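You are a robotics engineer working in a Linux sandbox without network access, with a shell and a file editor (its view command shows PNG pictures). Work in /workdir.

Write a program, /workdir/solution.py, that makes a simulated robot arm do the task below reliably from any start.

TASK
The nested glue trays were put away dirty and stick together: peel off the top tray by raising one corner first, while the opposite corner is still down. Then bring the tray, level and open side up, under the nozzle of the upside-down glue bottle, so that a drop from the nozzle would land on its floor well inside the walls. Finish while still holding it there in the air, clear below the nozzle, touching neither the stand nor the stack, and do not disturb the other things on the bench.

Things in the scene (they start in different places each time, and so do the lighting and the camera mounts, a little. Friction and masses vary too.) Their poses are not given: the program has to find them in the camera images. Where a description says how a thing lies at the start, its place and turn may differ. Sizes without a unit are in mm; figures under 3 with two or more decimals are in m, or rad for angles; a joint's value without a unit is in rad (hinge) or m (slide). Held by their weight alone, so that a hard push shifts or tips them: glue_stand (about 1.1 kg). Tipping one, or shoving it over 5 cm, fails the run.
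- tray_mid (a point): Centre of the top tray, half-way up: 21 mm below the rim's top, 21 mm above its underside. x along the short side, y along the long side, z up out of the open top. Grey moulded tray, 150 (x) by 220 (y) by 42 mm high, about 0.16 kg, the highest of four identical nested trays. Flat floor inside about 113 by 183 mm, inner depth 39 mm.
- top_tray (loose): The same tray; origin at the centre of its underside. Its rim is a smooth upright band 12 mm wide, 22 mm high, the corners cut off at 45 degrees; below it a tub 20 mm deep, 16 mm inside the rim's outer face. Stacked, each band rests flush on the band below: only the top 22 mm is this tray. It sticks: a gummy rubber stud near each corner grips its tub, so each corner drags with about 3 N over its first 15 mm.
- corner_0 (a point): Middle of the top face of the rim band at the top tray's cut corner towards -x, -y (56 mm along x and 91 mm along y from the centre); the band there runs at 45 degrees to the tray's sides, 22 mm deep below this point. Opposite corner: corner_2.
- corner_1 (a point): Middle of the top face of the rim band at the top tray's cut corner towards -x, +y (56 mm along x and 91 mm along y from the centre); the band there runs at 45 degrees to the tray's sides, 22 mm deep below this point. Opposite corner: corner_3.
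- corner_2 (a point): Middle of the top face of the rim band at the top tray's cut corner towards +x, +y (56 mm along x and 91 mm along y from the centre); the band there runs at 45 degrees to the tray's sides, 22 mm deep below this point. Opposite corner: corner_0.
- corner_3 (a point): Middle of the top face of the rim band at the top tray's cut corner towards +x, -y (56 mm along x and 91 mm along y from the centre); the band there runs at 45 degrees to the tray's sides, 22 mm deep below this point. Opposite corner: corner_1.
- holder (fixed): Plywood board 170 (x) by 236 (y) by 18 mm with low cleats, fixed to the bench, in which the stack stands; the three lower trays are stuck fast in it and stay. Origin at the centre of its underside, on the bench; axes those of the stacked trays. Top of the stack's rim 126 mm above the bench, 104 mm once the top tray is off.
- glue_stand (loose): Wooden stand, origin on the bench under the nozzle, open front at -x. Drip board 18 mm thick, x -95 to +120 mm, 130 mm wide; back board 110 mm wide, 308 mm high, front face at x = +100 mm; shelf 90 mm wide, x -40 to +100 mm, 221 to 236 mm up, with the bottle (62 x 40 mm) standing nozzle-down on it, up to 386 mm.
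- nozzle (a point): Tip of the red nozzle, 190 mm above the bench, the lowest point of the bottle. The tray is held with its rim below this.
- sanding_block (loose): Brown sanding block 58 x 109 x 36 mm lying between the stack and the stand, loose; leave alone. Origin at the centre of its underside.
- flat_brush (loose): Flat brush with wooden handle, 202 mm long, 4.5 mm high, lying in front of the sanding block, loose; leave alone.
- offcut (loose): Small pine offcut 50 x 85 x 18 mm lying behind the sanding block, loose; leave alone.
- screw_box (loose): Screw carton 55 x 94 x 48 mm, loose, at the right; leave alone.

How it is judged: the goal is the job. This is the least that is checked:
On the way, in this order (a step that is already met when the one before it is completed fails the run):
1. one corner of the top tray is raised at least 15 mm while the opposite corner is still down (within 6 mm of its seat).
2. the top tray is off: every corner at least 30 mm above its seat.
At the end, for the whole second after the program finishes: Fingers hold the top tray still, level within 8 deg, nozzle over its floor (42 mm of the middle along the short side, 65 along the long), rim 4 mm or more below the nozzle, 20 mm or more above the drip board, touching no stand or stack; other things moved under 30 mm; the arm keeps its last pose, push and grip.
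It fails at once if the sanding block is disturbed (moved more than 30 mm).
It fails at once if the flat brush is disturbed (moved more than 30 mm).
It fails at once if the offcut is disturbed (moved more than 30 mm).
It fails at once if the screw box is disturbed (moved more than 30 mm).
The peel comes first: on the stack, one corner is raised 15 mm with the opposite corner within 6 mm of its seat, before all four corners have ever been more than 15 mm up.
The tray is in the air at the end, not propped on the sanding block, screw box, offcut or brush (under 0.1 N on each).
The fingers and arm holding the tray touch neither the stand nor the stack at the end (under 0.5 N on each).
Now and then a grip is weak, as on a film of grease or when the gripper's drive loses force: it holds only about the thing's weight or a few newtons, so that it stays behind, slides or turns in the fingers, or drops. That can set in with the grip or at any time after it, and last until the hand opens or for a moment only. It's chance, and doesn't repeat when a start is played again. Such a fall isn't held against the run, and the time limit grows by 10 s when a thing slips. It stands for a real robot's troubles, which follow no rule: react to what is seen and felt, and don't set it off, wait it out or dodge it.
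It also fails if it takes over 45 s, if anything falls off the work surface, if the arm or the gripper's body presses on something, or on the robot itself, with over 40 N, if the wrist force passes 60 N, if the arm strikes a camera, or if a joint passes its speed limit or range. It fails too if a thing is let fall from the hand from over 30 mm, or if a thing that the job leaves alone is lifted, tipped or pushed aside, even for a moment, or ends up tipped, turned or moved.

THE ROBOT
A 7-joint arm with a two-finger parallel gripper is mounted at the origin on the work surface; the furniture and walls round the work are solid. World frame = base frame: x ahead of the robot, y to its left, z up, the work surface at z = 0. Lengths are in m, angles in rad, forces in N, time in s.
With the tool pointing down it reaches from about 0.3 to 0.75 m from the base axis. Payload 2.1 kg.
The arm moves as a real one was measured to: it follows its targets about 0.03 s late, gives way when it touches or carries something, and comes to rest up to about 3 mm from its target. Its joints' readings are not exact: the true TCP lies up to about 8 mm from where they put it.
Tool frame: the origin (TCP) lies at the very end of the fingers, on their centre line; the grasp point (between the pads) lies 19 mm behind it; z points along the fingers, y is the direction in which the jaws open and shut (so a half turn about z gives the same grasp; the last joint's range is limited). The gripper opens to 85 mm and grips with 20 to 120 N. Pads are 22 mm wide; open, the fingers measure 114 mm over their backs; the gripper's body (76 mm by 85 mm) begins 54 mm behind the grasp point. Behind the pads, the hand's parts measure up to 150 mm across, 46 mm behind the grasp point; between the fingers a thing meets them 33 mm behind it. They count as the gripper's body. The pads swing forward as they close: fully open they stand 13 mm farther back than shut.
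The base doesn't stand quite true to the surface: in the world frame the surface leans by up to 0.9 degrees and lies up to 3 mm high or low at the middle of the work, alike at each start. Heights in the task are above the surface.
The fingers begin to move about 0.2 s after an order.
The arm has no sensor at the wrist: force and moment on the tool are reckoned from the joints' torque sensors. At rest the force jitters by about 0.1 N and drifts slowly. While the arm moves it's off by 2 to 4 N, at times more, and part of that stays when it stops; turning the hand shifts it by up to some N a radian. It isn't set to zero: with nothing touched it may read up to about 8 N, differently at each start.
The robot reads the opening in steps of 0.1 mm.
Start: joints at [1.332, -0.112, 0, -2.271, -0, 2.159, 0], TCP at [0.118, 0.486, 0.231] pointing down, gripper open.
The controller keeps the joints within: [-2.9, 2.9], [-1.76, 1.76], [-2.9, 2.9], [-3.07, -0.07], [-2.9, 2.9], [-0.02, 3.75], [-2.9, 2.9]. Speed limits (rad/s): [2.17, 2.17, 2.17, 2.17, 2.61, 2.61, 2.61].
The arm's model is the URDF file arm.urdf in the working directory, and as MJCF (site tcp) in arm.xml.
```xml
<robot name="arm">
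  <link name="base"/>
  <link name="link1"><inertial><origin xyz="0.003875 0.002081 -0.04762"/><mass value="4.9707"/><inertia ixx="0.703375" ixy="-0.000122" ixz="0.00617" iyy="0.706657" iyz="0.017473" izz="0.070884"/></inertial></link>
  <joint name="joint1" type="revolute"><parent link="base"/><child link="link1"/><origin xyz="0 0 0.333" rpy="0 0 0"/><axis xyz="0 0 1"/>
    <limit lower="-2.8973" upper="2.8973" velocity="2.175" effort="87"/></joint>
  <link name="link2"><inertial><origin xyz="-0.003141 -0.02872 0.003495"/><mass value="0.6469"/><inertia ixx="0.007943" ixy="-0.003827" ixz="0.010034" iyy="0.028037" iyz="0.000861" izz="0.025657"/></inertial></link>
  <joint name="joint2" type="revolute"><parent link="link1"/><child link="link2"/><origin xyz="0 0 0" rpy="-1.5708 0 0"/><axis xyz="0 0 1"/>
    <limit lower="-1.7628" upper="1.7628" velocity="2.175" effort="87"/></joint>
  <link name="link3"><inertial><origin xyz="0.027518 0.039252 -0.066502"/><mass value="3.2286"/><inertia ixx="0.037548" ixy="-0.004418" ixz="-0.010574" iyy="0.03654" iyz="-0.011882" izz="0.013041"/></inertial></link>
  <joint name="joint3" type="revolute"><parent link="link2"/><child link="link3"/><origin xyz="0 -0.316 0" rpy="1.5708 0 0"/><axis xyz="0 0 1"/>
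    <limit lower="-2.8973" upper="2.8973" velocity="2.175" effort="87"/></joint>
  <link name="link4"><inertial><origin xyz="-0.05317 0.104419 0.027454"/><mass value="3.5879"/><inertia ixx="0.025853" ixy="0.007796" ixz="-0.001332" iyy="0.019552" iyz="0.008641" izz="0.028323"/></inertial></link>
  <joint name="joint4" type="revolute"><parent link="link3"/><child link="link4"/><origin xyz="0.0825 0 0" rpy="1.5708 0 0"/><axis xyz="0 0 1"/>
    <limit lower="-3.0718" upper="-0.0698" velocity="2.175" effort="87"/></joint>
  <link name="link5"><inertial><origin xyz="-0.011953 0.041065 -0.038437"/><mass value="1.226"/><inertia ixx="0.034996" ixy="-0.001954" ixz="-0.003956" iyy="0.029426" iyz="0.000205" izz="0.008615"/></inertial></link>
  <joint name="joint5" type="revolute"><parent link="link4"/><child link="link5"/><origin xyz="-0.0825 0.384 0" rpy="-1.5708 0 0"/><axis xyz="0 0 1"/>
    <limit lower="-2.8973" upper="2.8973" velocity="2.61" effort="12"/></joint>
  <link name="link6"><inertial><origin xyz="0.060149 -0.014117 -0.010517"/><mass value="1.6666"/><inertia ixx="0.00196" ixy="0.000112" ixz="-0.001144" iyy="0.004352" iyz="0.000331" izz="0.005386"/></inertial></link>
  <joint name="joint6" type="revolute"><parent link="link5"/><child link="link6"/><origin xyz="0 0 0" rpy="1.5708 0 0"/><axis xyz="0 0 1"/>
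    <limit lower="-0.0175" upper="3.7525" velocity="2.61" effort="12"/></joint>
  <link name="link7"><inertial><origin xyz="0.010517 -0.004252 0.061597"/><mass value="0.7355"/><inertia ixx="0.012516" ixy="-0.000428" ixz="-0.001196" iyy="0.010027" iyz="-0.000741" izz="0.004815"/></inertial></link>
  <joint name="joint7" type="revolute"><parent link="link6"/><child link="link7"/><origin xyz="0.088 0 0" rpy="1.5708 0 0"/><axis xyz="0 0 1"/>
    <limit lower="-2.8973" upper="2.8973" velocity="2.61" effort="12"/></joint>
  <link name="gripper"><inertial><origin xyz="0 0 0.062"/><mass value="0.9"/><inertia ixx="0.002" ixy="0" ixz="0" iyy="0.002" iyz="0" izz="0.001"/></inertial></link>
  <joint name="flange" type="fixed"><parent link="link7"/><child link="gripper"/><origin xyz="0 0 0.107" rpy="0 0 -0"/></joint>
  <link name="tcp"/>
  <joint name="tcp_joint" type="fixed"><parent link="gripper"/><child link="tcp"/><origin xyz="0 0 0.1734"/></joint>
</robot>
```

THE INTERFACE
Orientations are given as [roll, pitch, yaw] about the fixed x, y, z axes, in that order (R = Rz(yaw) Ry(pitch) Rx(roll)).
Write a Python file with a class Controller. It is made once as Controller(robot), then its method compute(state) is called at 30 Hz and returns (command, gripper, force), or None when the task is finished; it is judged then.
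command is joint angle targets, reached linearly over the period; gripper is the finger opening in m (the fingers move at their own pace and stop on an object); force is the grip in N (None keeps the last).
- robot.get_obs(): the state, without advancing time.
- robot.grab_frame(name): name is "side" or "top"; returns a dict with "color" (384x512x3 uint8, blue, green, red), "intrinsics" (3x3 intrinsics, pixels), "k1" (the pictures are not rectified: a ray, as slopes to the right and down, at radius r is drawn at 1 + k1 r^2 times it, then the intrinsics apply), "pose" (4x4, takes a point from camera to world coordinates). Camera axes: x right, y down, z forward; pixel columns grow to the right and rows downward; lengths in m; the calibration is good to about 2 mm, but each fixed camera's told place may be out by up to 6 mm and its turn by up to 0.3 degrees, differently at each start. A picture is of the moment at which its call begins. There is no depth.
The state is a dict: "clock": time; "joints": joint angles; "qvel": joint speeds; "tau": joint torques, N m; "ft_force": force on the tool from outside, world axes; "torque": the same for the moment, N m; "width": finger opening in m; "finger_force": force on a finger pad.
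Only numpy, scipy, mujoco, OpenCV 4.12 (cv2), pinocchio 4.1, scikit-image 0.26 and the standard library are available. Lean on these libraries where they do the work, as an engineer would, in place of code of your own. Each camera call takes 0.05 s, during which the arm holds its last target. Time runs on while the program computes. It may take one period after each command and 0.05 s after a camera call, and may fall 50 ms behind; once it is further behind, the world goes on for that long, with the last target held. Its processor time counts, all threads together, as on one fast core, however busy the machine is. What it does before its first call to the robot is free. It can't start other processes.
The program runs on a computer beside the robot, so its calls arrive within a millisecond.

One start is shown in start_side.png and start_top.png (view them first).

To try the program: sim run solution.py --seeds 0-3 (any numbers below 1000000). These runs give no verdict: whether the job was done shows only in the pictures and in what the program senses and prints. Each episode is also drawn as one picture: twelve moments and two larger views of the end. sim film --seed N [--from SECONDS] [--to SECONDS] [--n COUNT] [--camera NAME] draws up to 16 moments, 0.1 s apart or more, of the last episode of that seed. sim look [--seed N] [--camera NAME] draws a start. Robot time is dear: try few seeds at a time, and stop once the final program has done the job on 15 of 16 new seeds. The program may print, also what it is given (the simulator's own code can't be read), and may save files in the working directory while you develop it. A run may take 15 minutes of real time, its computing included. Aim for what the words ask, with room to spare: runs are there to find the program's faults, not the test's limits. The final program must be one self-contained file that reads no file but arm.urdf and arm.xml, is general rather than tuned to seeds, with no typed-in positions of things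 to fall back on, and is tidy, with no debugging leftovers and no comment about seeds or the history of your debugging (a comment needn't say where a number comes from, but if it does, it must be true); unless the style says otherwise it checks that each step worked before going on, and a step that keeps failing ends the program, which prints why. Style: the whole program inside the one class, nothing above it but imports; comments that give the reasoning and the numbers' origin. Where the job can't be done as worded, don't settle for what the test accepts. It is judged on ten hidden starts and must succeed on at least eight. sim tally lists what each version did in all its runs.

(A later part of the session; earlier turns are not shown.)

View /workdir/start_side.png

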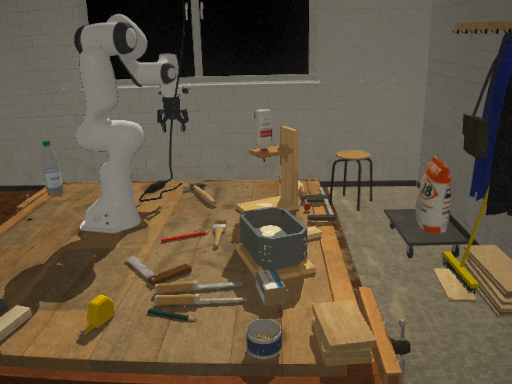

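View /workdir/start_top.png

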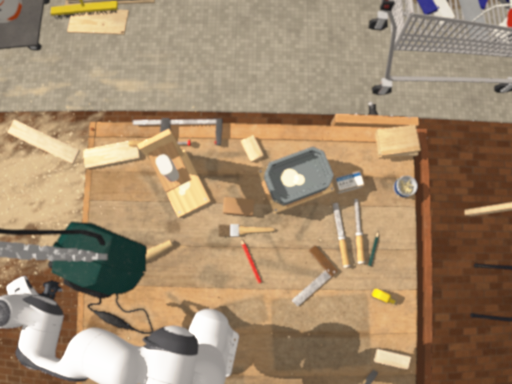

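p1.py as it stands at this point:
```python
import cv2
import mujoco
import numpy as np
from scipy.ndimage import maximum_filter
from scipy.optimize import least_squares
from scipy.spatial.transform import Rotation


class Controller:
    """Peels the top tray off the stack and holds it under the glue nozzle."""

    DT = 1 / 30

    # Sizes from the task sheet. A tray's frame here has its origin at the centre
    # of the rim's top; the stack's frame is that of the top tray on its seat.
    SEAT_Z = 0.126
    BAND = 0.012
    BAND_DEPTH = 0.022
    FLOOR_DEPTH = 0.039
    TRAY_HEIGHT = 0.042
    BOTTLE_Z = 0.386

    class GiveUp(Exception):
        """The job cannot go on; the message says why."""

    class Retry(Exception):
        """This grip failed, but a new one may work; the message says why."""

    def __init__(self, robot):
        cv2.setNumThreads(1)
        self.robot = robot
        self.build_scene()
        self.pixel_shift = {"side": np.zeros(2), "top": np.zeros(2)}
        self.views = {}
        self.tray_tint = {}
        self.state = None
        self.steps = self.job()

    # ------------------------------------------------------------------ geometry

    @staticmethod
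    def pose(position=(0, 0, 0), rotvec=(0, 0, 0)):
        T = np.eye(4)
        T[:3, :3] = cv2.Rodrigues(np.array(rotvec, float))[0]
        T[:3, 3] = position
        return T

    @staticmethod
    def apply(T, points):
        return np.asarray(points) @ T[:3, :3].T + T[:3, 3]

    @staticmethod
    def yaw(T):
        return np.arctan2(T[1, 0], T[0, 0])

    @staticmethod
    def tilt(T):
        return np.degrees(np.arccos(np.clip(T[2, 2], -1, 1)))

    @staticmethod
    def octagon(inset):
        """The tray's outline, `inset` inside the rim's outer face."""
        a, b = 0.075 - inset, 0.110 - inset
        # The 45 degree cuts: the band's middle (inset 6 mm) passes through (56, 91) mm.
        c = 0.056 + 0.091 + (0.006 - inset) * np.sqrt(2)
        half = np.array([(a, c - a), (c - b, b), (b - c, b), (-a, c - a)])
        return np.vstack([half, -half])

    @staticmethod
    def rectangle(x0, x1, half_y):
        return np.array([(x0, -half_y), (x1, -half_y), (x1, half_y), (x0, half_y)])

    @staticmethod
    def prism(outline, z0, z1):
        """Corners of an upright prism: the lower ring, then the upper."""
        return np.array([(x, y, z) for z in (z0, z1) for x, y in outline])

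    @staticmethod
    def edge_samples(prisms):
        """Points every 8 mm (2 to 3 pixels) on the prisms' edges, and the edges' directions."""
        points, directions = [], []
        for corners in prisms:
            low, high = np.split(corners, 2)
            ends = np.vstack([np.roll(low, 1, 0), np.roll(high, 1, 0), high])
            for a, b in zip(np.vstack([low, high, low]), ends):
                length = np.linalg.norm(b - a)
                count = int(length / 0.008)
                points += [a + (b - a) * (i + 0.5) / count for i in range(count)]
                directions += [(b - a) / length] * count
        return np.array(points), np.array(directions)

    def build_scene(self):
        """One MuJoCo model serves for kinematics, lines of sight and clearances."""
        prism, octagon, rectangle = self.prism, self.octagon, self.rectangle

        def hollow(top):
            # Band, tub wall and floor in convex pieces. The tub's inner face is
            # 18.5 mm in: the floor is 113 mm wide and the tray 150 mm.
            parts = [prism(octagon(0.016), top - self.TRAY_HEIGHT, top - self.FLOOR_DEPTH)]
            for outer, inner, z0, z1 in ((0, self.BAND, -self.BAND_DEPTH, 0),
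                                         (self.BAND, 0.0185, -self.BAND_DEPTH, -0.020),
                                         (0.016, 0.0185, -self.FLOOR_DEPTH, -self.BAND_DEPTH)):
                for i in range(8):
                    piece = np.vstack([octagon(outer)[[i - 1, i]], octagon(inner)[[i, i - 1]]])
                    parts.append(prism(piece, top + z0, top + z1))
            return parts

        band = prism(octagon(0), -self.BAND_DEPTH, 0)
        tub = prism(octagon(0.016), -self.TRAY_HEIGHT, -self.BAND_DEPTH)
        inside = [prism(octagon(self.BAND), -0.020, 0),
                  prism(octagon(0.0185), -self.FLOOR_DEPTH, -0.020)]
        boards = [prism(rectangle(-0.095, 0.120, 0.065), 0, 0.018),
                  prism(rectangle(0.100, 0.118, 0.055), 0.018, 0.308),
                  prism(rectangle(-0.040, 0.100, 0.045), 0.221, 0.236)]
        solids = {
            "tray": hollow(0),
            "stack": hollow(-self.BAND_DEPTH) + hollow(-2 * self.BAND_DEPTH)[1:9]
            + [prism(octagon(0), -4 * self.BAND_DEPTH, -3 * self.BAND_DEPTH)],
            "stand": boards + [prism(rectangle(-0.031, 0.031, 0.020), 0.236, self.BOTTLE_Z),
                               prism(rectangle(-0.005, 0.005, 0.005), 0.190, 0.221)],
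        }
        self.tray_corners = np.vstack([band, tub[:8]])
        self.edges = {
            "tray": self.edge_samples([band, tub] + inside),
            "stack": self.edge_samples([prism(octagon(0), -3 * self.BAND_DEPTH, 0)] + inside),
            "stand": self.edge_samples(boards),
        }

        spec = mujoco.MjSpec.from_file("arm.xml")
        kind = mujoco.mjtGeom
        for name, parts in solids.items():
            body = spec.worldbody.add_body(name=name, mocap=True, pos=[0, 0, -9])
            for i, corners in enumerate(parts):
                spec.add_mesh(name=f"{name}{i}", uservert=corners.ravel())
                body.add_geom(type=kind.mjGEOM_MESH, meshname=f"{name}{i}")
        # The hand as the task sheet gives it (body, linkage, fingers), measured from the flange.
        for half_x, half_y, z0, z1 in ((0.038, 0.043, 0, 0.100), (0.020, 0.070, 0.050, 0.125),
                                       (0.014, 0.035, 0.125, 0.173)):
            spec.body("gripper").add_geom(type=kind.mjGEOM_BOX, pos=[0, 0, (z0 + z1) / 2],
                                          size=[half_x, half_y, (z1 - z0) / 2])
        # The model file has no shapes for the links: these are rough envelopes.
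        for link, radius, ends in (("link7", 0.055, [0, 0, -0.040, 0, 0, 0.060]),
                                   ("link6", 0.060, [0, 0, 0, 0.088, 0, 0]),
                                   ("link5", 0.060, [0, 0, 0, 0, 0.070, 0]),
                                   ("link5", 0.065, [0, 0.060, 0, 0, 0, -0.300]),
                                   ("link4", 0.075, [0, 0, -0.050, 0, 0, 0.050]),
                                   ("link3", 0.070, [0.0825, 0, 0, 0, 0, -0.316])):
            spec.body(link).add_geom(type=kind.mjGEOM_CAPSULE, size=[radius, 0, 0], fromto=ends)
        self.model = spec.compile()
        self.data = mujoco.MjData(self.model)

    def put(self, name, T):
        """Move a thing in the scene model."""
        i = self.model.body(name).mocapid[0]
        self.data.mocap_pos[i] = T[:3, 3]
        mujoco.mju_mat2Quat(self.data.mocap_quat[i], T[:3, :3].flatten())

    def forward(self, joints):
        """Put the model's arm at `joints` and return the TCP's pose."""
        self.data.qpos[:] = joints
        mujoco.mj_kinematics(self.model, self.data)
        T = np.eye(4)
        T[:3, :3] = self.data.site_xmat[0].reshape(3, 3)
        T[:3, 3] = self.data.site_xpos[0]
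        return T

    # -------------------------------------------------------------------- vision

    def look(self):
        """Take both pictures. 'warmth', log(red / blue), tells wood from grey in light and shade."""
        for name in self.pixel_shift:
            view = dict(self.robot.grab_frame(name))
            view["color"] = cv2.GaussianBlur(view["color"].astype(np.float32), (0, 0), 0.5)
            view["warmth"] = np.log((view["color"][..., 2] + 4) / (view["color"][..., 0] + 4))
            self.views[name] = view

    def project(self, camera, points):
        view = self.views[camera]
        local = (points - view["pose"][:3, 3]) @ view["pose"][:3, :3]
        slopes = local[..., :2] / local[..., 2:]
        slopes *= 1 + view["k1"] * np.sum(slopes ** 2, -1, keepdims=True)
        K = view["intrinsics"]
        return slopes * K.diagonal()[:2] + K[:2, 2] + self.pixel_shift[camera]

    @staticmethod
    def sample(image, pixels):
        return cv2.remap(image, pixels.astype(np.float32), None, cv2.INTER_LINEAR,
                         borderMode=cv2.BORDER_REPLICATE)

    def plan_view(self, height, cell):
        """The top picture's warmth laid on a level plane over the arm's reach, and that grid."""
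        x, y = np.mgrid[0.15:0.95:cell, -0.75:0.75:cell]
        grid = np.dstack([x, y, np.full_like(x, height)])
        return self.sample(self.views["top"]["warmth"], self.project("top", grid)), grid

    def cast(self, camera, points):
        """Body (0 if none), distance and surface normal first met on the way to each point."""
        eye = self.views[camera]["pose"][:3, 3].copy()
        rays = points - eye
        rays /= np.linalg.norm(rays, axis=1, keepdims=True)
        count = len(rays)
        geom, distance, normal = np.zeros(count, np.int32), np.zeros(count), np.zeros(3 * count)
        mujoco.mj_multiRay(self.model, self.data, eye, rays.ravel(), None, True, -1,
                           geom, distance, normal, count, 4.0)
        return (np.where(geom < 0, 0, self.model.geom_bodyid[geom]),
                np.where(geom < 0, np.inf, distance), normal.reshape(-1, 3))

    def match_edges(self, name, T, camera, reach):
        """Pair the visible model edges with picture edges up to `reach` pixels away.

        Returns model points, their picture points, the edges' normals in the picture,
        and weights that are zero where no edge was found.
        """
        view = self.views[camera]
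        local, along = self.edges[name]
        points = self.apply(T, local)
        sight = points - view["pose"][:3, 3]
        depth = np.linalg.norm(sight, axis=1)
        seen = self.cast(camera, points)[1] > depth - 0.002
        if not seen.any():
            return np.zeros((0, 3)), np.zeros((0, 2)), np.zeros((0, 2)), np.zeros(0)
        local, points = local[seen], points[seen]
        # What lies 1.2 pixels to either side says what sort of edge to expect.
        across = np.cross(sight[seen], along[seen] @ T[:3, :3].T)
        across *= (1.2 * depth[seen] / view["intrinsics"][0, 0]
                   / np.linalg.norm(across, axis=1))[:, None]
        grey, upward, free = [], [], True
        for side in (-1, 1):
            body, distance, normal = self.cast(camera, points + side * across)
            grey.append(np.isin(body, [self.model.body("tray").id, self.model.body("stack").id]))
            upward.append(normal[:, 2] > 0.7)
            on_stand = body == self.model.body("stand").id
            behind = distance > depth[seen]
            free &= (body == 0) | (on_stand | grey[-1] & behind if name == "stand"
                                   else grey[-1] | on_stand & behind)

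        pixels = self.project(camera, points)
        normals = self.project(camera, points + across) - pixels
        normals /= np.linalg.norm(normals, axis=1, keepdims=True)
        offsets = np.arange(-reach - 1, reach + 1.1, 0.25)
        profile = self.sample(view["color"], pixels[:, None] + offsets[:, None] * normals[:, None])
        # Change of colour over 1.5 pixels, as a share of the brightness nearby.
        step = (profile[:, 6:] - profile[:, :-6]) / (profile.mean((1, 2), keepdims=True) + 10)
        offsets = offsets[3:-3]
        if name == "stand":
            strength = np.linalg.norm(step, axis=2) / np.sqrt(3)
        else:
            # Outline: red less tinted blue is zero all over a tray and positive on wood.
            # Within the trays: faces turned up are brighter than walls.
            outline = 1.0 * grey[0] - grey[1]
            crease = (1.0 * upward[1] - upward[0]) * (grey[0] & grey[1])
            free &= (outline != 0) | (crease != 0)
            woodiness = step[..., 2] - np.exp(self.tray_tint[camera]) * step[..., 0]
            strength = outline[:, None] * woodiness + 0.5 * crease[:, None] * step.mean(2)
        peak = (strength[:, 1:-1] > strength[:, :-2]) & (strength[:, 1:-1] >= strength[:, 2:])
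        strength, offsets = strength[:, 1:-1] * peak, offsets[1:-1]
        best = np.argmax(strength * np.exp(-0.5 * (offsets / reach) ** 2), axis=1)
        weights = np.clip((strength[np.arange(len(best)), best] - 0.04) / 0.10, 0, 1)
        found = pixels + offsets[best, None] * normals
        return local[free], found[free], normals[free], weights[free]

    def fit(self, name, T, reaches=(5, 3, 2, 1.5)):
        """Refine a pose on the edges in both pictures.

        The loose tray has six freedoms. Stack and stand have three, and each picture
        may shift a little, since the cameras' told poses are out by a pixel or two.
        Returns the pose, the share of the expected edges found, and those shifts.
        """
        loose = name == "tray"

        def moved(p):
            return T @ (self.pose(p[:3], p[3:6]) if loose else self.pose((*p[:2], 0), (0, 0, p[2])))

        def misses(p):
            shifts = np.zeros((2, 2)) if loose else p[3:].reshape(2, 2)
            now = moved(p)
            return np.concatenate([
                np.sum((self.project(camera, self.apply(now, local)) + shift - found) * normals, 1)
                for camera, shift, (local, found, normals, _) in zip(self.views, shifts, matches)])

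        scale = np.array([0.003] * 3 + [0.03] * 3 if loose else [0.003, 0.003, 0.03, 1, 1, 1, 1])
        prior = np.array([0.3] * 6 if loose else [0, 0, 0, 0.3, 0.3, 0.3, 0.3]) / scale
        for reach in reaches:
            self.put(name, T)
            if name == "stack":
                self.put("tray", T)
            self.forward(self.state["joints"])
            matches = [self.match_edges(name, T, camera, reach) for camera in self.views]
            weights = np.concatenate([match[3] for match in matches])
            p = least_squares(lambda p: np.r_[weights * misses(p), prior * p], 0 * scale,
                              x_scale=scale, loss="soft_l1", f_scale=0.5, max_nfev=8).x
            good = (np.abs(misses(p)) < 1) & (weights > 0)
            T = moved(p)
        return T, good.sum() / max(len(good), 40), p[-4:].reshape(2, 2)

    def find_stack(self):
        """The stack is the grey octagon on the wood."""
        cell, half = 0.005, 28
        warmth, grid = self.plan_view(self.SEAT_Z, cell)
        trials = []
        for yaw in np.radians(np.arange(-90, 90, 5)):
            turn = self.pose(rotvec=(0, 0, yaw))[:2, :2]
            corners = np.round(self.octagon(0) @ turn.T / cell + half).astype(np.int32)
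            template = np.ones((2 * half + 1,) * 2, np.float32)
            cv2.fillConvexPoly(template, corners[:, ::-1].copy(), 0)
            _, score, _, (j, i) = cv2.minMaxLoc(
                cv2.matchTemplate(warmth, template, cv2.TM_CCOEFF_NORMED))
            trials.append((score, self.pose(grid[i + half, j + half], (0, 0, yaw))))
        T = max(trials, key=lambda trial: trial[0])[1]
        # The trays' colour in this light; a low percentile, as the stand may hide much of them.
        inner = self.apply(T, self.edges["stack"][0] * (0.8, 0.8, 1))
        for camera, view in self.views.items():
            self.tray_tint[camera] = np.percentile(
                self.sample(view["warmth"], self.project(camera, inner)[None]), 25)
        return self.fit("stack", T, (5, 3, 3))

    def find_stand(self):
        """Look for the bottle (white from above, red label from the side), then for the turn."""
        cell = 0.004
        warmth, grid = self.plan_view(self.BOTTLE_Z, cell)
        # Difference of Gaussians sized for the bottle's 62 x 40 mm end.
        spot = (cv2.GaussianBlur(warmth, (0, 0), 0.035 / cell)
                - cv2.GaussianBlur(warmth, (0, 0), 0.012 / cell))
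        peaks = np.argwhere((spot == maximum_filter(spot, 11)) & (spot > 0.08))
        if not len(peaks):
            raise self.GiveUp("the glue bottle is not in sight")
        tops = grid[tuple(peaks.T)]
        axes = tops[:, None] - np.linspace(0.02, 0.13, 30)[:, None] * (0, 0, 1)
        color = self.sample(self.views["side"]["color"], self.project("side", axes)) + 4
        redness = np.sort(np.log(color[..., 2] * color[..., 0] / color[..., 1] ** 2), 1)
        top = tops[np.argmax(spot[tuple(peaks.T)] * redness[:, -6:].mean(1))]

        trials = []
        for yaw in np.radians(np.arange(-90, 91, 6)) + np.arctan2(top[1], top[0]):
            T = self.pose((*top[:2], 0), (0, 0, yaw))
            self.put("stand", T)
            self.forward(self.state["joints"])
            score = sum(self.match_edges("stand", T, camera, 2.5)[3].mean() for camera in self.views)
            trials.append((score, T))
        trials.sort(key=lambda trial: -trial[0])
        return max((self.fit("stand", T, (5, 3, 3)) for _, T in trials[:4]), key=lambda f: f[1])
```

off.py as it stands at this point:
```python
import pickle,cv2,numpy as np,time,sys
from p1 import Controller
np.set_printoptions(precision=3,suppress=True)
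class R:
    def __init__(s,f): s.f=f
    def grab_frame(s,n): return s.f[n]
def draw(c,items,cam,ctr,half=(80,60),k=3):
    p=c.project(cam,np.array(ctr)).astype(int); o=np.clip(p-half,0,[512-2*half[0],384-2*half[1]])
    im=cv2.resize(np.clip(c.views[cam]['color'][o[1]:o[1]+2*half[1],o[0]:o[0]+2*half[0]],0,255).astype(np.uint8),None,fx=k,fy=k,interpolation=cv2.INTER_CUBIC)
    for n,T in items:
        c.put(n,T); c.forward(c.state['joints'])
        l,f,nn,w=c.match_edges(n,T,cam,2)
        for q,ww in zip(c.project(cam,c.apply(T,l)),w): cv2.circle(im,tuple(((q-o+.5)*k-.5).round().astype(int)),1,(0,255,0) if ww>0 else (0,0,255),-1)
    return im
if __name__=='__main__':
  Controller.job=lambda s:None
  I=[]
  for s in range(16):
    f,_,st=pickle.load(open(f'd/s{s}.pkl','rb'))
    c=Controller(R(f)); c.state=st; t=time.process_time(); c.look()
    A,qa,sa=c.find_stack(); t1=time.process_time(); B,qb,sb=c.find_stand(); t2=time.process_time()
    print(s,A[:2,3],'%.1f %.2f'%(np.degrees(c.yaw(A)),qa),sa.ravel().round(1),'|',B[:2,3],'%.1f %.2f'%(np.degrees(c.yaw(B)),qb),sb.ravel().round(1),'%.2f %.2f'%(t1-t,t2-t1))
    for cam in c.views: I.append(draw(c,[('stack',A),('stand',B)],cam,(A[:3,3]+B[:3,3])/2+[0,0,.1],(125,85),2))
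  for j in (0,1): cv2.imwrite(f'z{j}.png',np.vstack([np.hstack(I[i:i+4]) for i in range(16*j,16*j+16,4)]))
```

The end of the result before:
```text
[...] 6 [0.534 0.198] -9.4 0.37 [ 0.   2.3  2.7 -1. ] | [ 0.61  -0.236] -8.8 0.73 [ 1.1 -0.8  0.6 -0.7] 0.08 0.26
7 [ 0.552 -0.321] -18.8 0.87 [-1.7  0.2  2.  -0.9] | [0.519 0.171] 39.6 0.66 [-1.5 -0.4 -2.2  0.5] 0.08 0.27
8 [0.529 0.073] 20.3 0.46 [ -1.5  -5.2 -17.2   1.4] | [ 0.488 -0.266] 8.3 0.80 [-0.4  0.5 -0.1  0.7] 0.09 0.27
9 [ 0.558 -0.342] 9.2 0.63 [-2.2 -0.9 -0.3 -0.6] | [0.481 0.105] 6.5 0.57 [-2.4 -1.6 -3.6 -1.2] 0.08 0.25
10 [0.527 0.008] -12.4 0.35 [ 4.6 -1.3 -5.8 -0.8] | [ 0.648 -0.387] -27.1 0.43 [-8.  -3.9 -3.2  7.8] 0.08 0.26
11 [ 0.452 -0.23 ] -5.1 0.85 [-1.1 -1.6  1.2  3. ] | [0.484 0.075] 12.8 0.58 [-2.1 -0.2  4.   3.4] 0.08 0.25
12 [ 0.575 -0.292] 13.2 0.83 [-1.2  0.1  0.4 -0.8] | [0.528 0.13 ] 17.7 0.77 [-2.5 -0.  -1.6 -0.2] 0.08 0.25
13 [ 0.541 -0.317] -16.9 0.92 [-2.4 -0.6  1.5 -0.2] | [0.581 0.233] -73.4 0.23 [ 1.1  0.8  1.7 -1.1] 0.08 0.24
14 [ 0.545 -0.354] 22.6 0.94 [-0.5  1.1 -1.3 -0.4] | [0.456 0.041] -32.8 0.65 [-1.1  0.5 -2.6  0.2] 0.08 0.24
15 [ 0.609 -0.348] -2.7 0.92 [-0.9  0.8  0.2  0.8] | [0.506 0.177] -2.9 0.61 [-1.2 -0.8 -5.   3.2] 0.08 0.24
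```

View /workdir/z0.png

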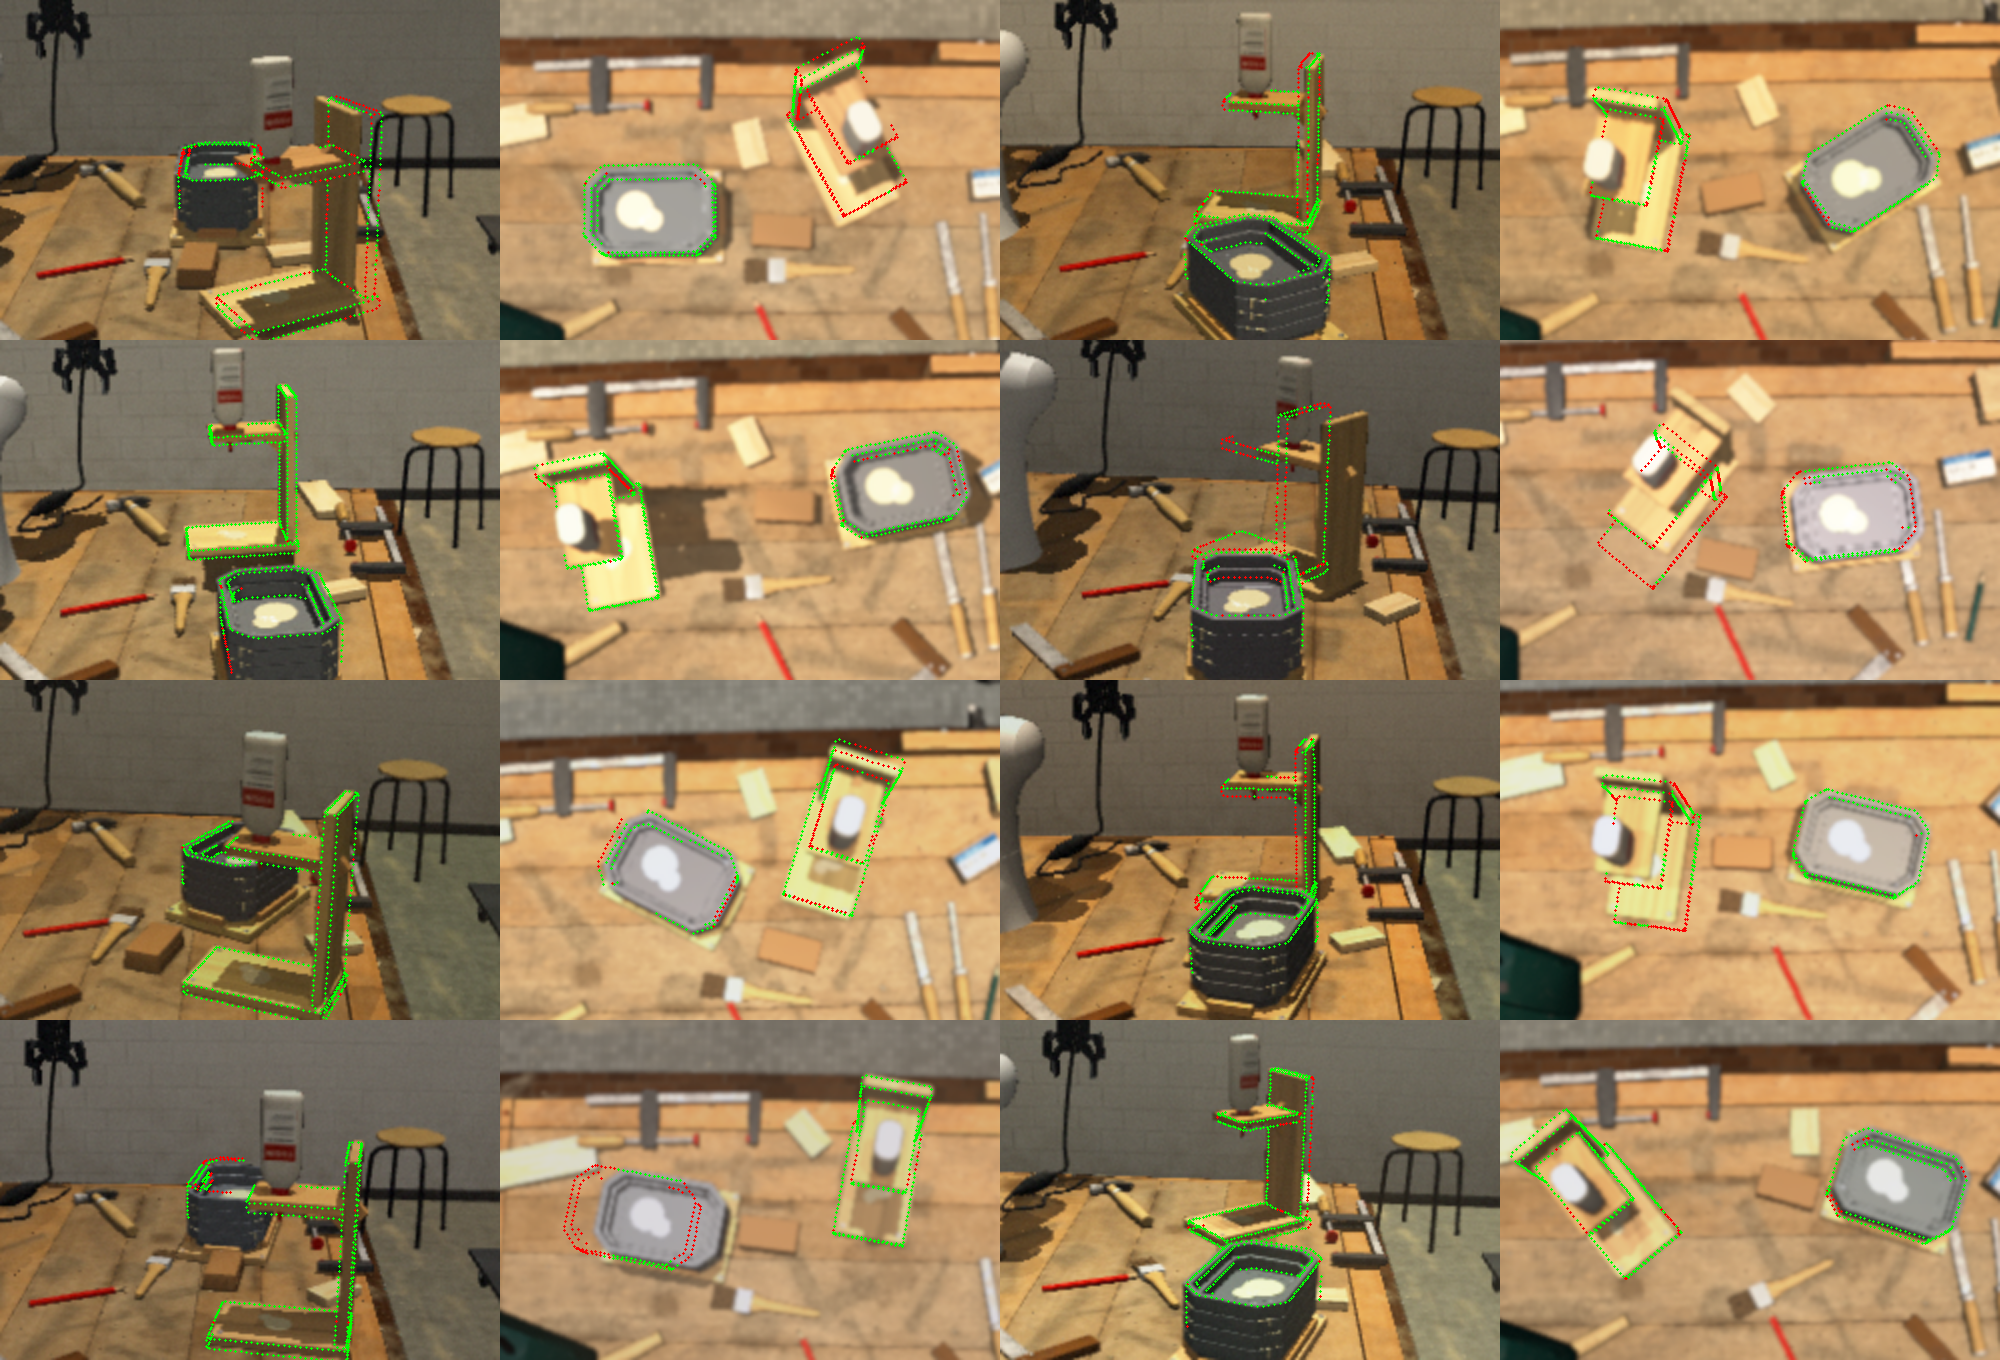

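```bash
cd /workdir; python3 - <<'E'
s=open('p1.py').read()
a=s.index('    def fit(self'); b=s.index('    def find_stack')
s=s[:a]+'''    def fit(self, arrange, scale, prior, reaches):
        """Fit parameters to the edges in both pictures, pairing anew at each of the reaches.

        arrange(p) gives the things' poses by name; `prior` pulls p / scale towards zero.
        Returns those poses and, for each, the share of its expected edges that was found.
        """
        def misses(name, T):
            return np.concatenate([
                np.sum((self.project(camera, self.apply(T, local)) - found) * normals, 1)
                for camera, (local, found, normals, _) in zip(self.views, matches[name])])

        def cost(x):
            return np.concatenate([weights[name] * misses(name, T)
                                   for name, T in arrange(x * scale).items()] + [x * prior])

        x = np.zeros(len(scale))
        for reach in reaches:
            poses = arrange(x * scale)
            for name, T in poses.items():
                self.put(name, T)
            if "stack" in poses:
                self.put("tray", poses["stack"])
            self.forward(self.state["joints"])
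            matches = {name: [self.match_edges(name, T, camera, reach) for camera in self.views]
                       for name, T in poses.items()}
            weights = {name: np.concatenate([m[3] for m in matches[name]]) for name in poses}
            x = least_squares(cost, x, loss="soft_l1", f_scale=0.5, max_nfev=8).x
        poses = arrange(x * scale)
        return poses, {name: np.sum((np.abs(misses(name, T)) < 1) & (weights[name] > 0))
                       / max(len(weights[name]), 60) for name, T in poses.items()}

'''+s[b:]
s=s.replace('return self.fit("stack", T, (5, 3, 3))','return T')
a=s.index('        trials.sort(')
s=s[:a]+'''        return max(trials, key=lambda trial: trial[0])[1]

    def survey(self):
        """Find stack and stand, and bring the two cameras into agreement on them."""
        self.look()
        stack = self.find_stack()
        self.put("stack", stack)
        self.put("tray", stack)
        stand = self.find_stand()

        def arrange(p):
            # The cameras' told poses are out by up to 6 mm and 0.3 degrees: a shift of a
            # few pixels. The bench leans, so each thing may also stand a little high or low.
            self.pixel_shift = {"side": p[8:10], "top": p[10:12]}
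            return {"stack": stack @ self.pose(p[0:3], (0, 0, p[3])),
                    "stand": stand @ self.pose(p[4:7], (0, 0, p[7]))}

        poses, found = self.fit(arrange, np.array([0.003, 0.003, 0.003, 0.03] * 2 + [1] * 4),
                                np.array([0, 0, 0.7, 0] * 2 + [0.4] * 4), (5, 4, 3, 2, 1.5))
        print("found", found)
        for name, T in poses.items():
            if found[name] < 0.4:
                raise self.GiveUp(f"the {name} is not recognised in the pictures")
            self.put(name, T)
        self.stack, self.stand = poses["stack"], poses["stand"]
'''
s=s.replace("camera, 2.5)[3].mean()","camera, 3)[3].mean()")
open('p1.py','w').write(s)
s=open('off.py').read()
a=s.index('c.look()\n'); b=s.index('    for cam in c.views: I')
s=s[:a]+'''c.survey(); A,B=c.stack,c.stand
    print(s,A[:3,3],'%.1f'%(np.degrees(c.yaw(A))),'|',B[:3,3],'%.1f'%(np.degrees(c.yaw(B))),np.r_[c.pixel_shift['side'],c.pixel_shift['top']].round(1),'%.2f'%(time.process_time()-t))
'''+s[b:]
open('off.py','w').write(s)
E
OMP_NUM_THREADS=1 python3 off.py | sed 's/np.float64//g' | cut -c1-110 | paste - -
```

View /workdir/z1.png

```text
found {'stack': (0.9114754098360656), 'stand': (0.661993769470405)}	0 [0.524 0.066 0.125] 1.0 | [ 0.622 -0.278 -0.007] 26.8 [-9.9 -2.  -4.4  9.2] 0.30
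found {'stack': (0.9570405727923628), 'stand': (0.84)}	1 [ 0.539 -0.325  0.122] 31.2 | [ 0.521  0.089 -0.007] -10.6 [-0.8 -0.7 -2.   2.9] 0.27
found {'stack': (0.9048843187660668), 'stand': (0.865533230293663)}	2 [ 0.564 -0.354  0.126] 9.8 | [ 0.47   0.168 -0.001] 9.1 [-1.4 -1.   1.2 -0.4] 0.26
found {'stack': (0.9723076923076923), 'stand': (0.8063943161634103)}	3 [ 0.485 -0.345  0.126] 5.6 | [ 0.54  -0.015 -0.002] -37.8 [0.4 1.6 3.4 0.2] 0.28
found {'stack': (0.9365079365079365), 'stand': (0.88)}	4 [ 0.552 -0.019  0.12 ] -29.4 | [ 0.582 -0.299 -0.006] -18.9 [-0.6 -2.7 -2.   1.3] 0.30
found {'stack': (0.9801699716713881), 'stand': (0.8464223385689355)}	5 [ 0.503 -0.261  0.126] -15.0 | [ 0.48   0.132 -0.001] -8.4 [-1.5 -1.6  0.1  0.4] 0.26
found {'stack': (0.9473684210526315), 'stand': (0.8441127694859039)}	6 [0.52  0.147 0.125] -8.6 | [ 0.603 -0.236 -0.   ] -8.6 [ 3.8 -1.   0.8 -2.8] 0.27
found {'stack': (0.9814814814814815), 'stand': (0.884437596302003)}	7 [ 0.551 -0.327  0.126] -18.8 | [ 0.513  0.18  -0.003] 37.8 [-1.2 -0.6  0.3 -1.3] 0.25
found {'stack': (0.9431818181818182), 'stand': (0.8263565891472868)}	8 [0.522 0.149 0.129] 20.1 | [ 0.487 -0.266  0.002] 8.2 [-0.3  1.1 -0.   0.8] 0.27
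found {'stack': (0.9302325581395349), 'stand': (0.8633440514469454)}	9 [ 0.558 -0.342  0.127] 8.9 | [ 0.484  0.12  -0.   ] 6.2 [-3.7 -0.7 -0.5 -0.6] 0.27
found {'stack': (0.9411764705882353), 'stand': (0.8827586206896552)}	10 [0.535 0.04  0.122] -11.9 | [ 0.601 -0.362 -0.003] -29.8 [-1.4 -3.1 -0.2  0.6] 0.26
found {'stack': (0.9279538904899135), 'stand': (0.8840070298769771)}	11 [ 0.458 -0.233  0.126] -5.0 | [ 0.486  0.059 -0.002] 12.0 [-2.7 -2.2  0.2  4.5] 0.26
found {'stack': (0.9679144385026738), 'stand': (0.93354943273906)}	12 [ 0.585 -0.296  0.123] 13.2 | [ 0.536  0.136 -0.007] 17.3 [-4.9 -1.3 -0.4  1.8] 0.25
found {'stack': (0.97953216374269), 'stand': (0.4277673545966229)}	13 [ 0.516 -0.324  0.133] -15.8 | [ 0.58   0.222 -0.015] -50.8 [ 6.3  0.5 -1.  -7. ] 0.28
found {'stack': (0.9651741293532339), 'stand': (0.8940269749518305)}	14 [ 0.543 -0.356  0.126] 22.7 | [ 0.449  0.046 -0.001] -32.1 [ 0.2  0.8 -1.8 -1. ] 0.26
found {'stack': (0.9496567505720824), 'stand': (0.8522550544323484)}	15 [ 0.607 -0.352  0.127] -2.6 | [ 0.496  0.193 -0.   ] -4.3 [ 0.1  0.5 -1.   0.3] 0.27
```

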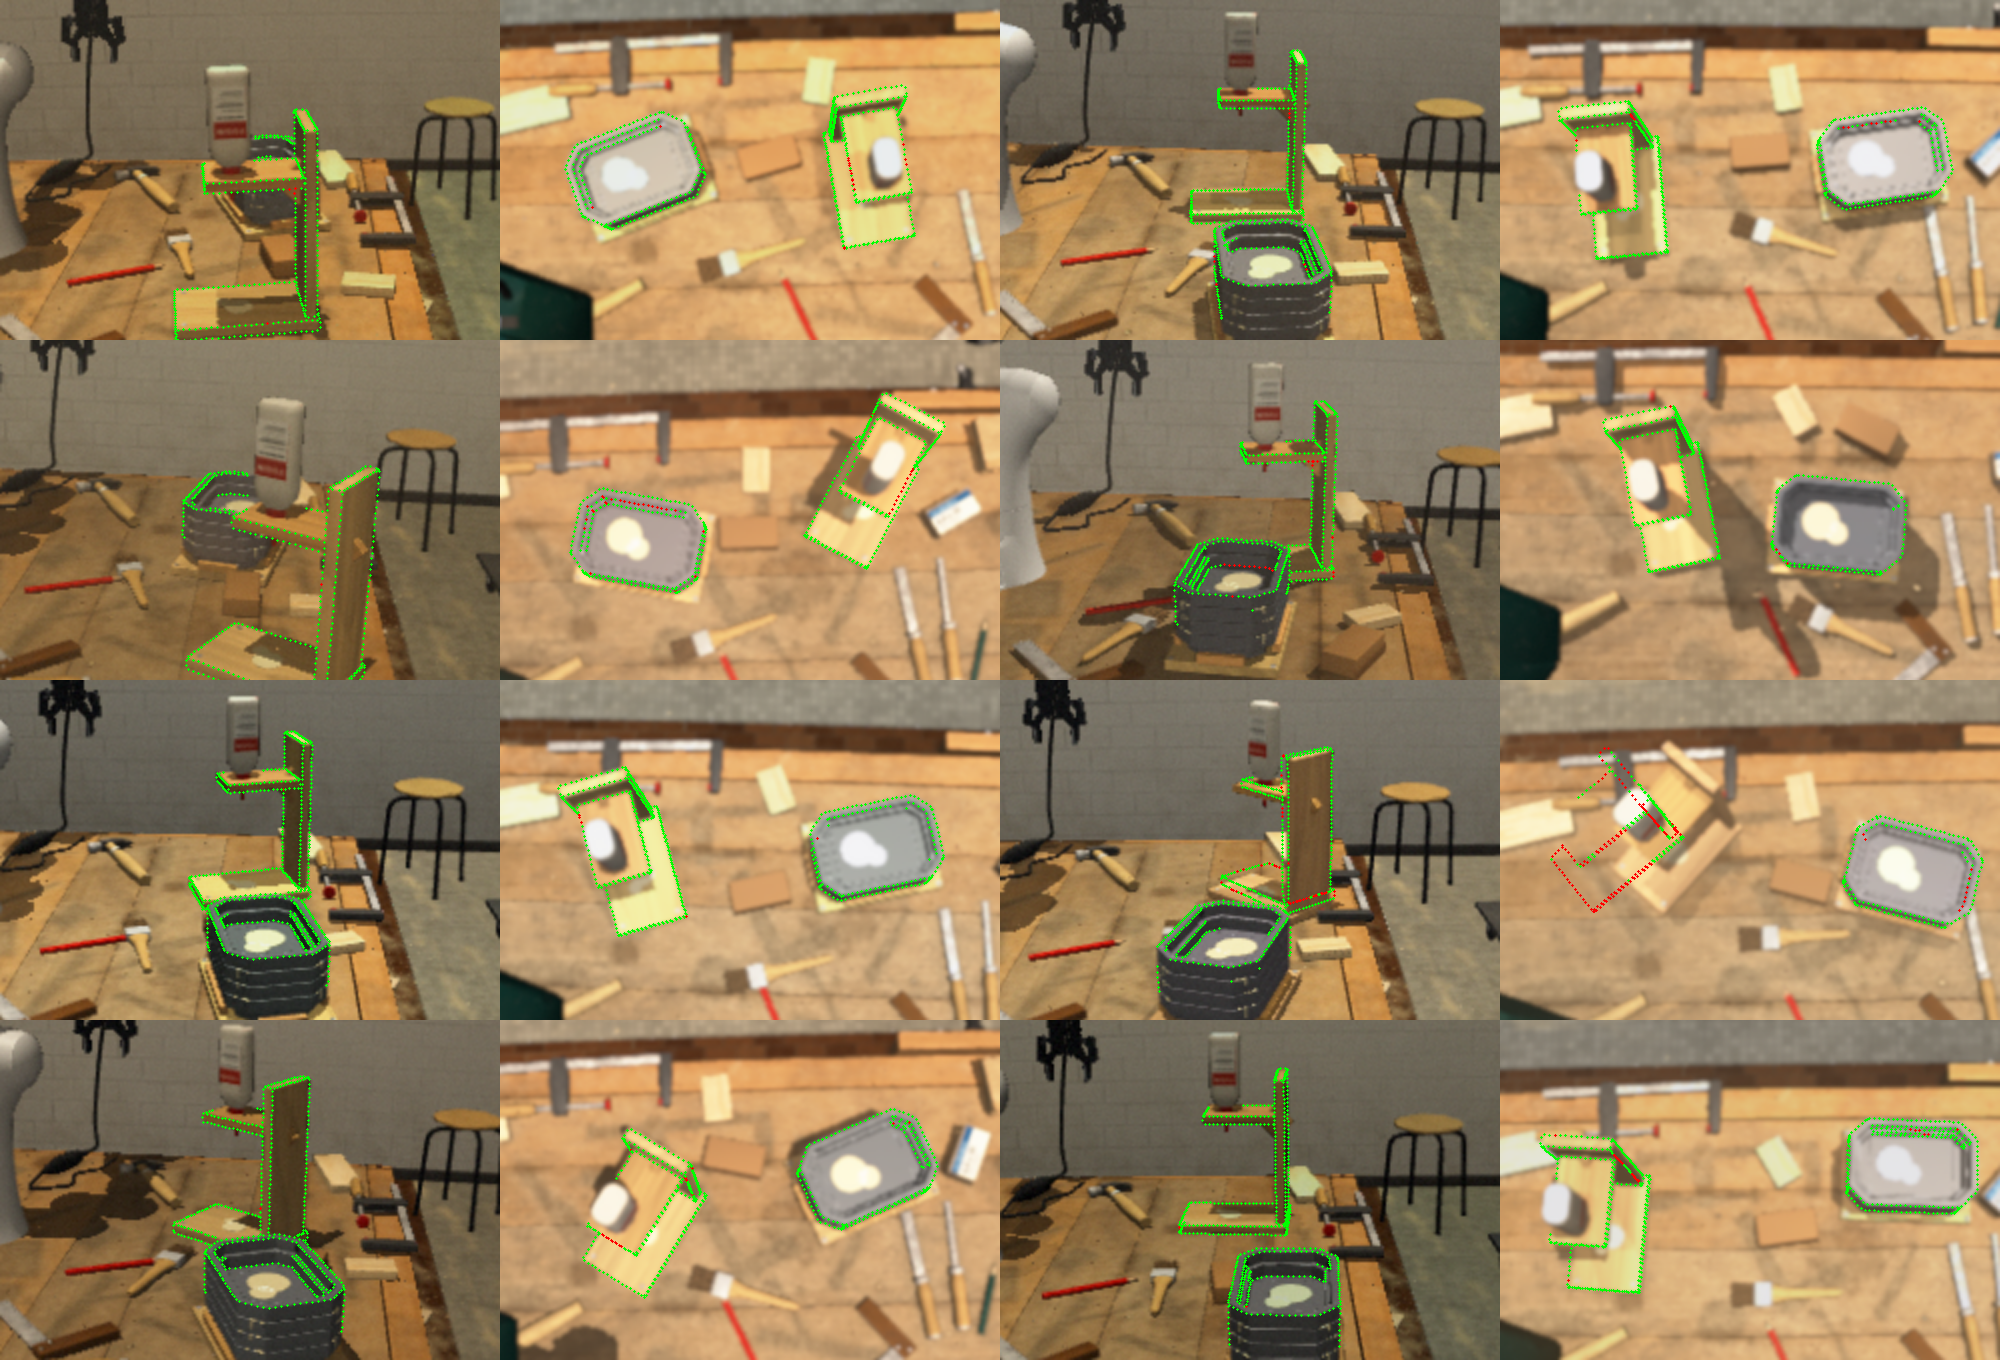

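```bash
cd /workdir; python3 - <<'E'
s=open('p1.py').read()
s=s.replace('''            return np.concatenate([weights[name] * misses(name, T)
                                   for name, T in arrange(x * scale).items()] + [x * prior])
''','''            r = np.concatenate([weights[name] * misses(name, T)
                                for name, T in arrange(x * scale).items()])
            # Misses over half a pixel count for less, as they may be wrong pairs.
            return np.r_[r / (1 + (r / 0.5) ** 2) ** 0.25, x * prior]
''').replace('loss="soft_l1", f_scale=0.5, max_nfev=8','max_nfev=6')
s=s.replace('''    def plan_view(self, height, cell):
        """The top picture's warmth laid''','''    def plan_view(self, image, height, cell):
        """A picture from the top camera laid''').replace('self.sample(self.views["top"]["warmth"], self.project("top", grid)), grid','self.sample(image, self.project("top", grid)), grid')
s=s.replace('self.plan_view(self.SEAT_Z','self.plan_view(self.views["top"]["warmth"], self.SEAT_Z')
a=s.index('    def find_stand'); b=s.index('    def survey')
s=s[:a]+'''    def find_stand(self):
        """Look for the bottle (white from above, red label from the side), then for the turn."""
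        cell, view = 0.004, self.views["top"]
        white = view["color"][..., 0] * np.exp(-2 * np.maximum(view["warmth"], 0))
        white, grid = self.plan_view(white, self.BOTTLE_Z, cell)
        # Difference of Gaussians sized for the bottle's 62 x 40 mm end.
        spot = (cv2.GaussianBlur(white, (0, 0), 0.012 / cell)
                - cv2.GaussianBlur(white, (0, 0), 0.030 / cell))
        peaks = (spot == maximum_filter(spot, 11)) & (spot >= 0.2 * spot.max())
        axes = grid[peaks][:, None] - np.linspace(0.02, 0.13, 30)[:, None] * (0, 0, 1)
        color = self.sample(self.views["side"]["color"], self.project("side", axes)) + 4
        # red * blue / green^2 is near 1 on wood and on grey, and over 2 on the label.
        red = np.sort(color[..., 2] * color[..., 0] / color[..., 1] ** 2, 1)[:, -6:].mean(1)
        likely = np.argsort(-spot[peaks] * np.minimum(red, 2) ** 2)[:3]

        def edge_share(T):
            self.put("stand", T)
            self.forward(self.state["joints"])
            return sum(self.match_edges("stand", T, camera, 3)[3].sum() / 300 for camera in self.views)

        def refined(T):
            poses, found = self.fit(lambda p: {"stand": T @ self.pose((*p[:2], 0), (0, 0, p[2]))},
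                                    np.array([0.003, 0.003, 0.03]), 0.1, (5, 4, 3))
            return poses["stand"]

        # The open front can only be reached if it faces the robot's half of the bench.
        trials = [self.pose((x, y, 0), (0, 0, np.arctan2(y, x) + turn))
                  for x, y, _ in grid[peaks][likely] for turn in np.radians(np.arange(-88, 89, 8))]
        return max(map(refined, sorted(trials, key=edge_share)[-5:]), key=edge_share)

'''+s[b:]
s=s.replace('''return sum(self.match_edges("stand", T, camera, 3)[3].sum() / 300 for camera in self.views)''','''weights = [self.match_edges("stand", T, camera, 3)[3] for camera in self.views]
            return sum(w.sum() / (len(w) + 1) for w in weights)''').replace('poses, found = self.fit(lambda p: {"stand"','poses, _ = self.fit(lambda p: {"stand"').replace("                                    np.array([0.003, 0.003, 0.03]), 0.1","                                np.array([0.003, 0.003, 0.03]), 0.1")
s=s.replace("[0, 0, 0.7, 0] * 2 + [0.4] * 4","[0, 0, 3, 0] * 2 + [2] * 4").replace("found[name] < 0.4","found[name] < 0.55")
open('p1.py','w').write(s)
E
OMP_NUM_THREADS=1 python3 off.py | sed -E 's/np.float64//g; s/([0-9]\.[0-9]{3})[0-9]+/\1/g' | paste - -
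```

```text
found {'stack': (0.940), 'stand': (0.853)}	0 [0.489 0.083 0.126] 1.5 | [ 0.585 -0.258 -0.   ] 25.5 [-0.9 -0.3  0.5 -0.9] 0.52
found {'stack': (0.949), 'stand': (0.846)}	1 [ 0.534 -0.32   0.125] 31.3 | [ 0.515  0.093 -0.001] -10.6 [ 0.9  1.  -0.6  1.3] 0.52
found {'stack': (0.907), 'stand': (0.863)}	2 [ 0.562 -0.356  0.127] 9.8 | [0.468 0.165 0.   ] 9.1 [-0.9 -0.9  0.6 -0.7] 0.52
found {'stack': (0.950), 'stand': (0.823)}	3 [ 0.486 -0.355  0.127] 5.6 | [ 0.54  -0.025 -0.002] -37.7 [0.3 0.7 0.5 0.4] 0.51
found {'stack': (0.956), 'stand': (0.847)}	4 [ 0.549 -0.013  0.127] -29.3 | [ 0.579 -0.293 -0.001] -18.6 [ 0.3 -0.3 -0.3  0.6] 0.52
found {'stack': (0.977), 'stand': (0.842)}	5 [ 0.5   -0.259  0.127] -14.9 | [0.476 0.133 0.   ] -8.4 [-0.6 -1.1  0.4 -0.4] 0.51
found {'stack': (0.924), 'stand': (0.850)}	6 [0.531 0.147 0.126] -8.7 | [ 0.612 -0.236  0.001] -8.9 [ 0.7 -0.6  0.6  0.2] 0.50
found {'stack': (0.960), 'stand': (0.884)}	7 [ 0.551 -0.328  0.127] -18.7 | [ 0.513  0.179 -0.001] 37.9 [-1.1 -0.2  0.2 -1.2] 0.51
found {'stack': (0.935), 'stand': (0.840)}	8 [0.521 0.149 0.126] 20.1 | [ 0.486 -0.266 -0.   ] 8.3 [ 0.1  0.3 -0.1  0.2] 0.50
found {'stack': (0.922), 'stand': (0.851)}	9 [ 0.553 -0.34   0.127] 9.1 | [0.478 0.122 0.   ] 6.3 [-2.2 -0.4  0.  -1.8] 0.56
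found {'stack': (0.920), 'stand': (0.882)}	10 [0.532 0.042 0.127] -11.8 | [ 0.598 -0.359  0.   ] -29.7 [-0.4 -1.5  0.4 -0.2] 0.55
found {'stack': (0.913), 'stand': (0.884)}	11 [ 0.446 -0.232  0.127] -4.9 | [0.474 0.06  0.   ] 12.1 [ 0.7 -1.4  0.5  1.1] 0.57
found {'stack': (0.962), 'stand': (0.912)}	12 [ 0.575 -0.294  0.127] 13.5 | [ 0.525  0.136 -0.001] 17.3 [-1.8  0.2  0.1 -0.9] 0.52
found {'stack': (0.961), 'stand': (0.868)}	13 [ 0.537 -0.321  0.128] -16.5 | [ 0.597  0.11  -0.   ] -42.4 [-1.2 -0.6  0.3 -1.1] 0.52
found {'stack': (0.952), 'stand': (0.882)}	14 [ 0.545 -0.352  0.125] 22.7 | [ 0.451  0.049 -0.001] -32.0 [-0.4  1.1 -0.7 -0.5] 0.56
found {'stack': (0.949), 'stand': (0.861)}	15 [ 0.606 -0.35   0.126] -2.6 | [ 0.496  0.196 -0.001] -4.4 [ 0.1  0.6 -0.3  0.2] 0.54
```

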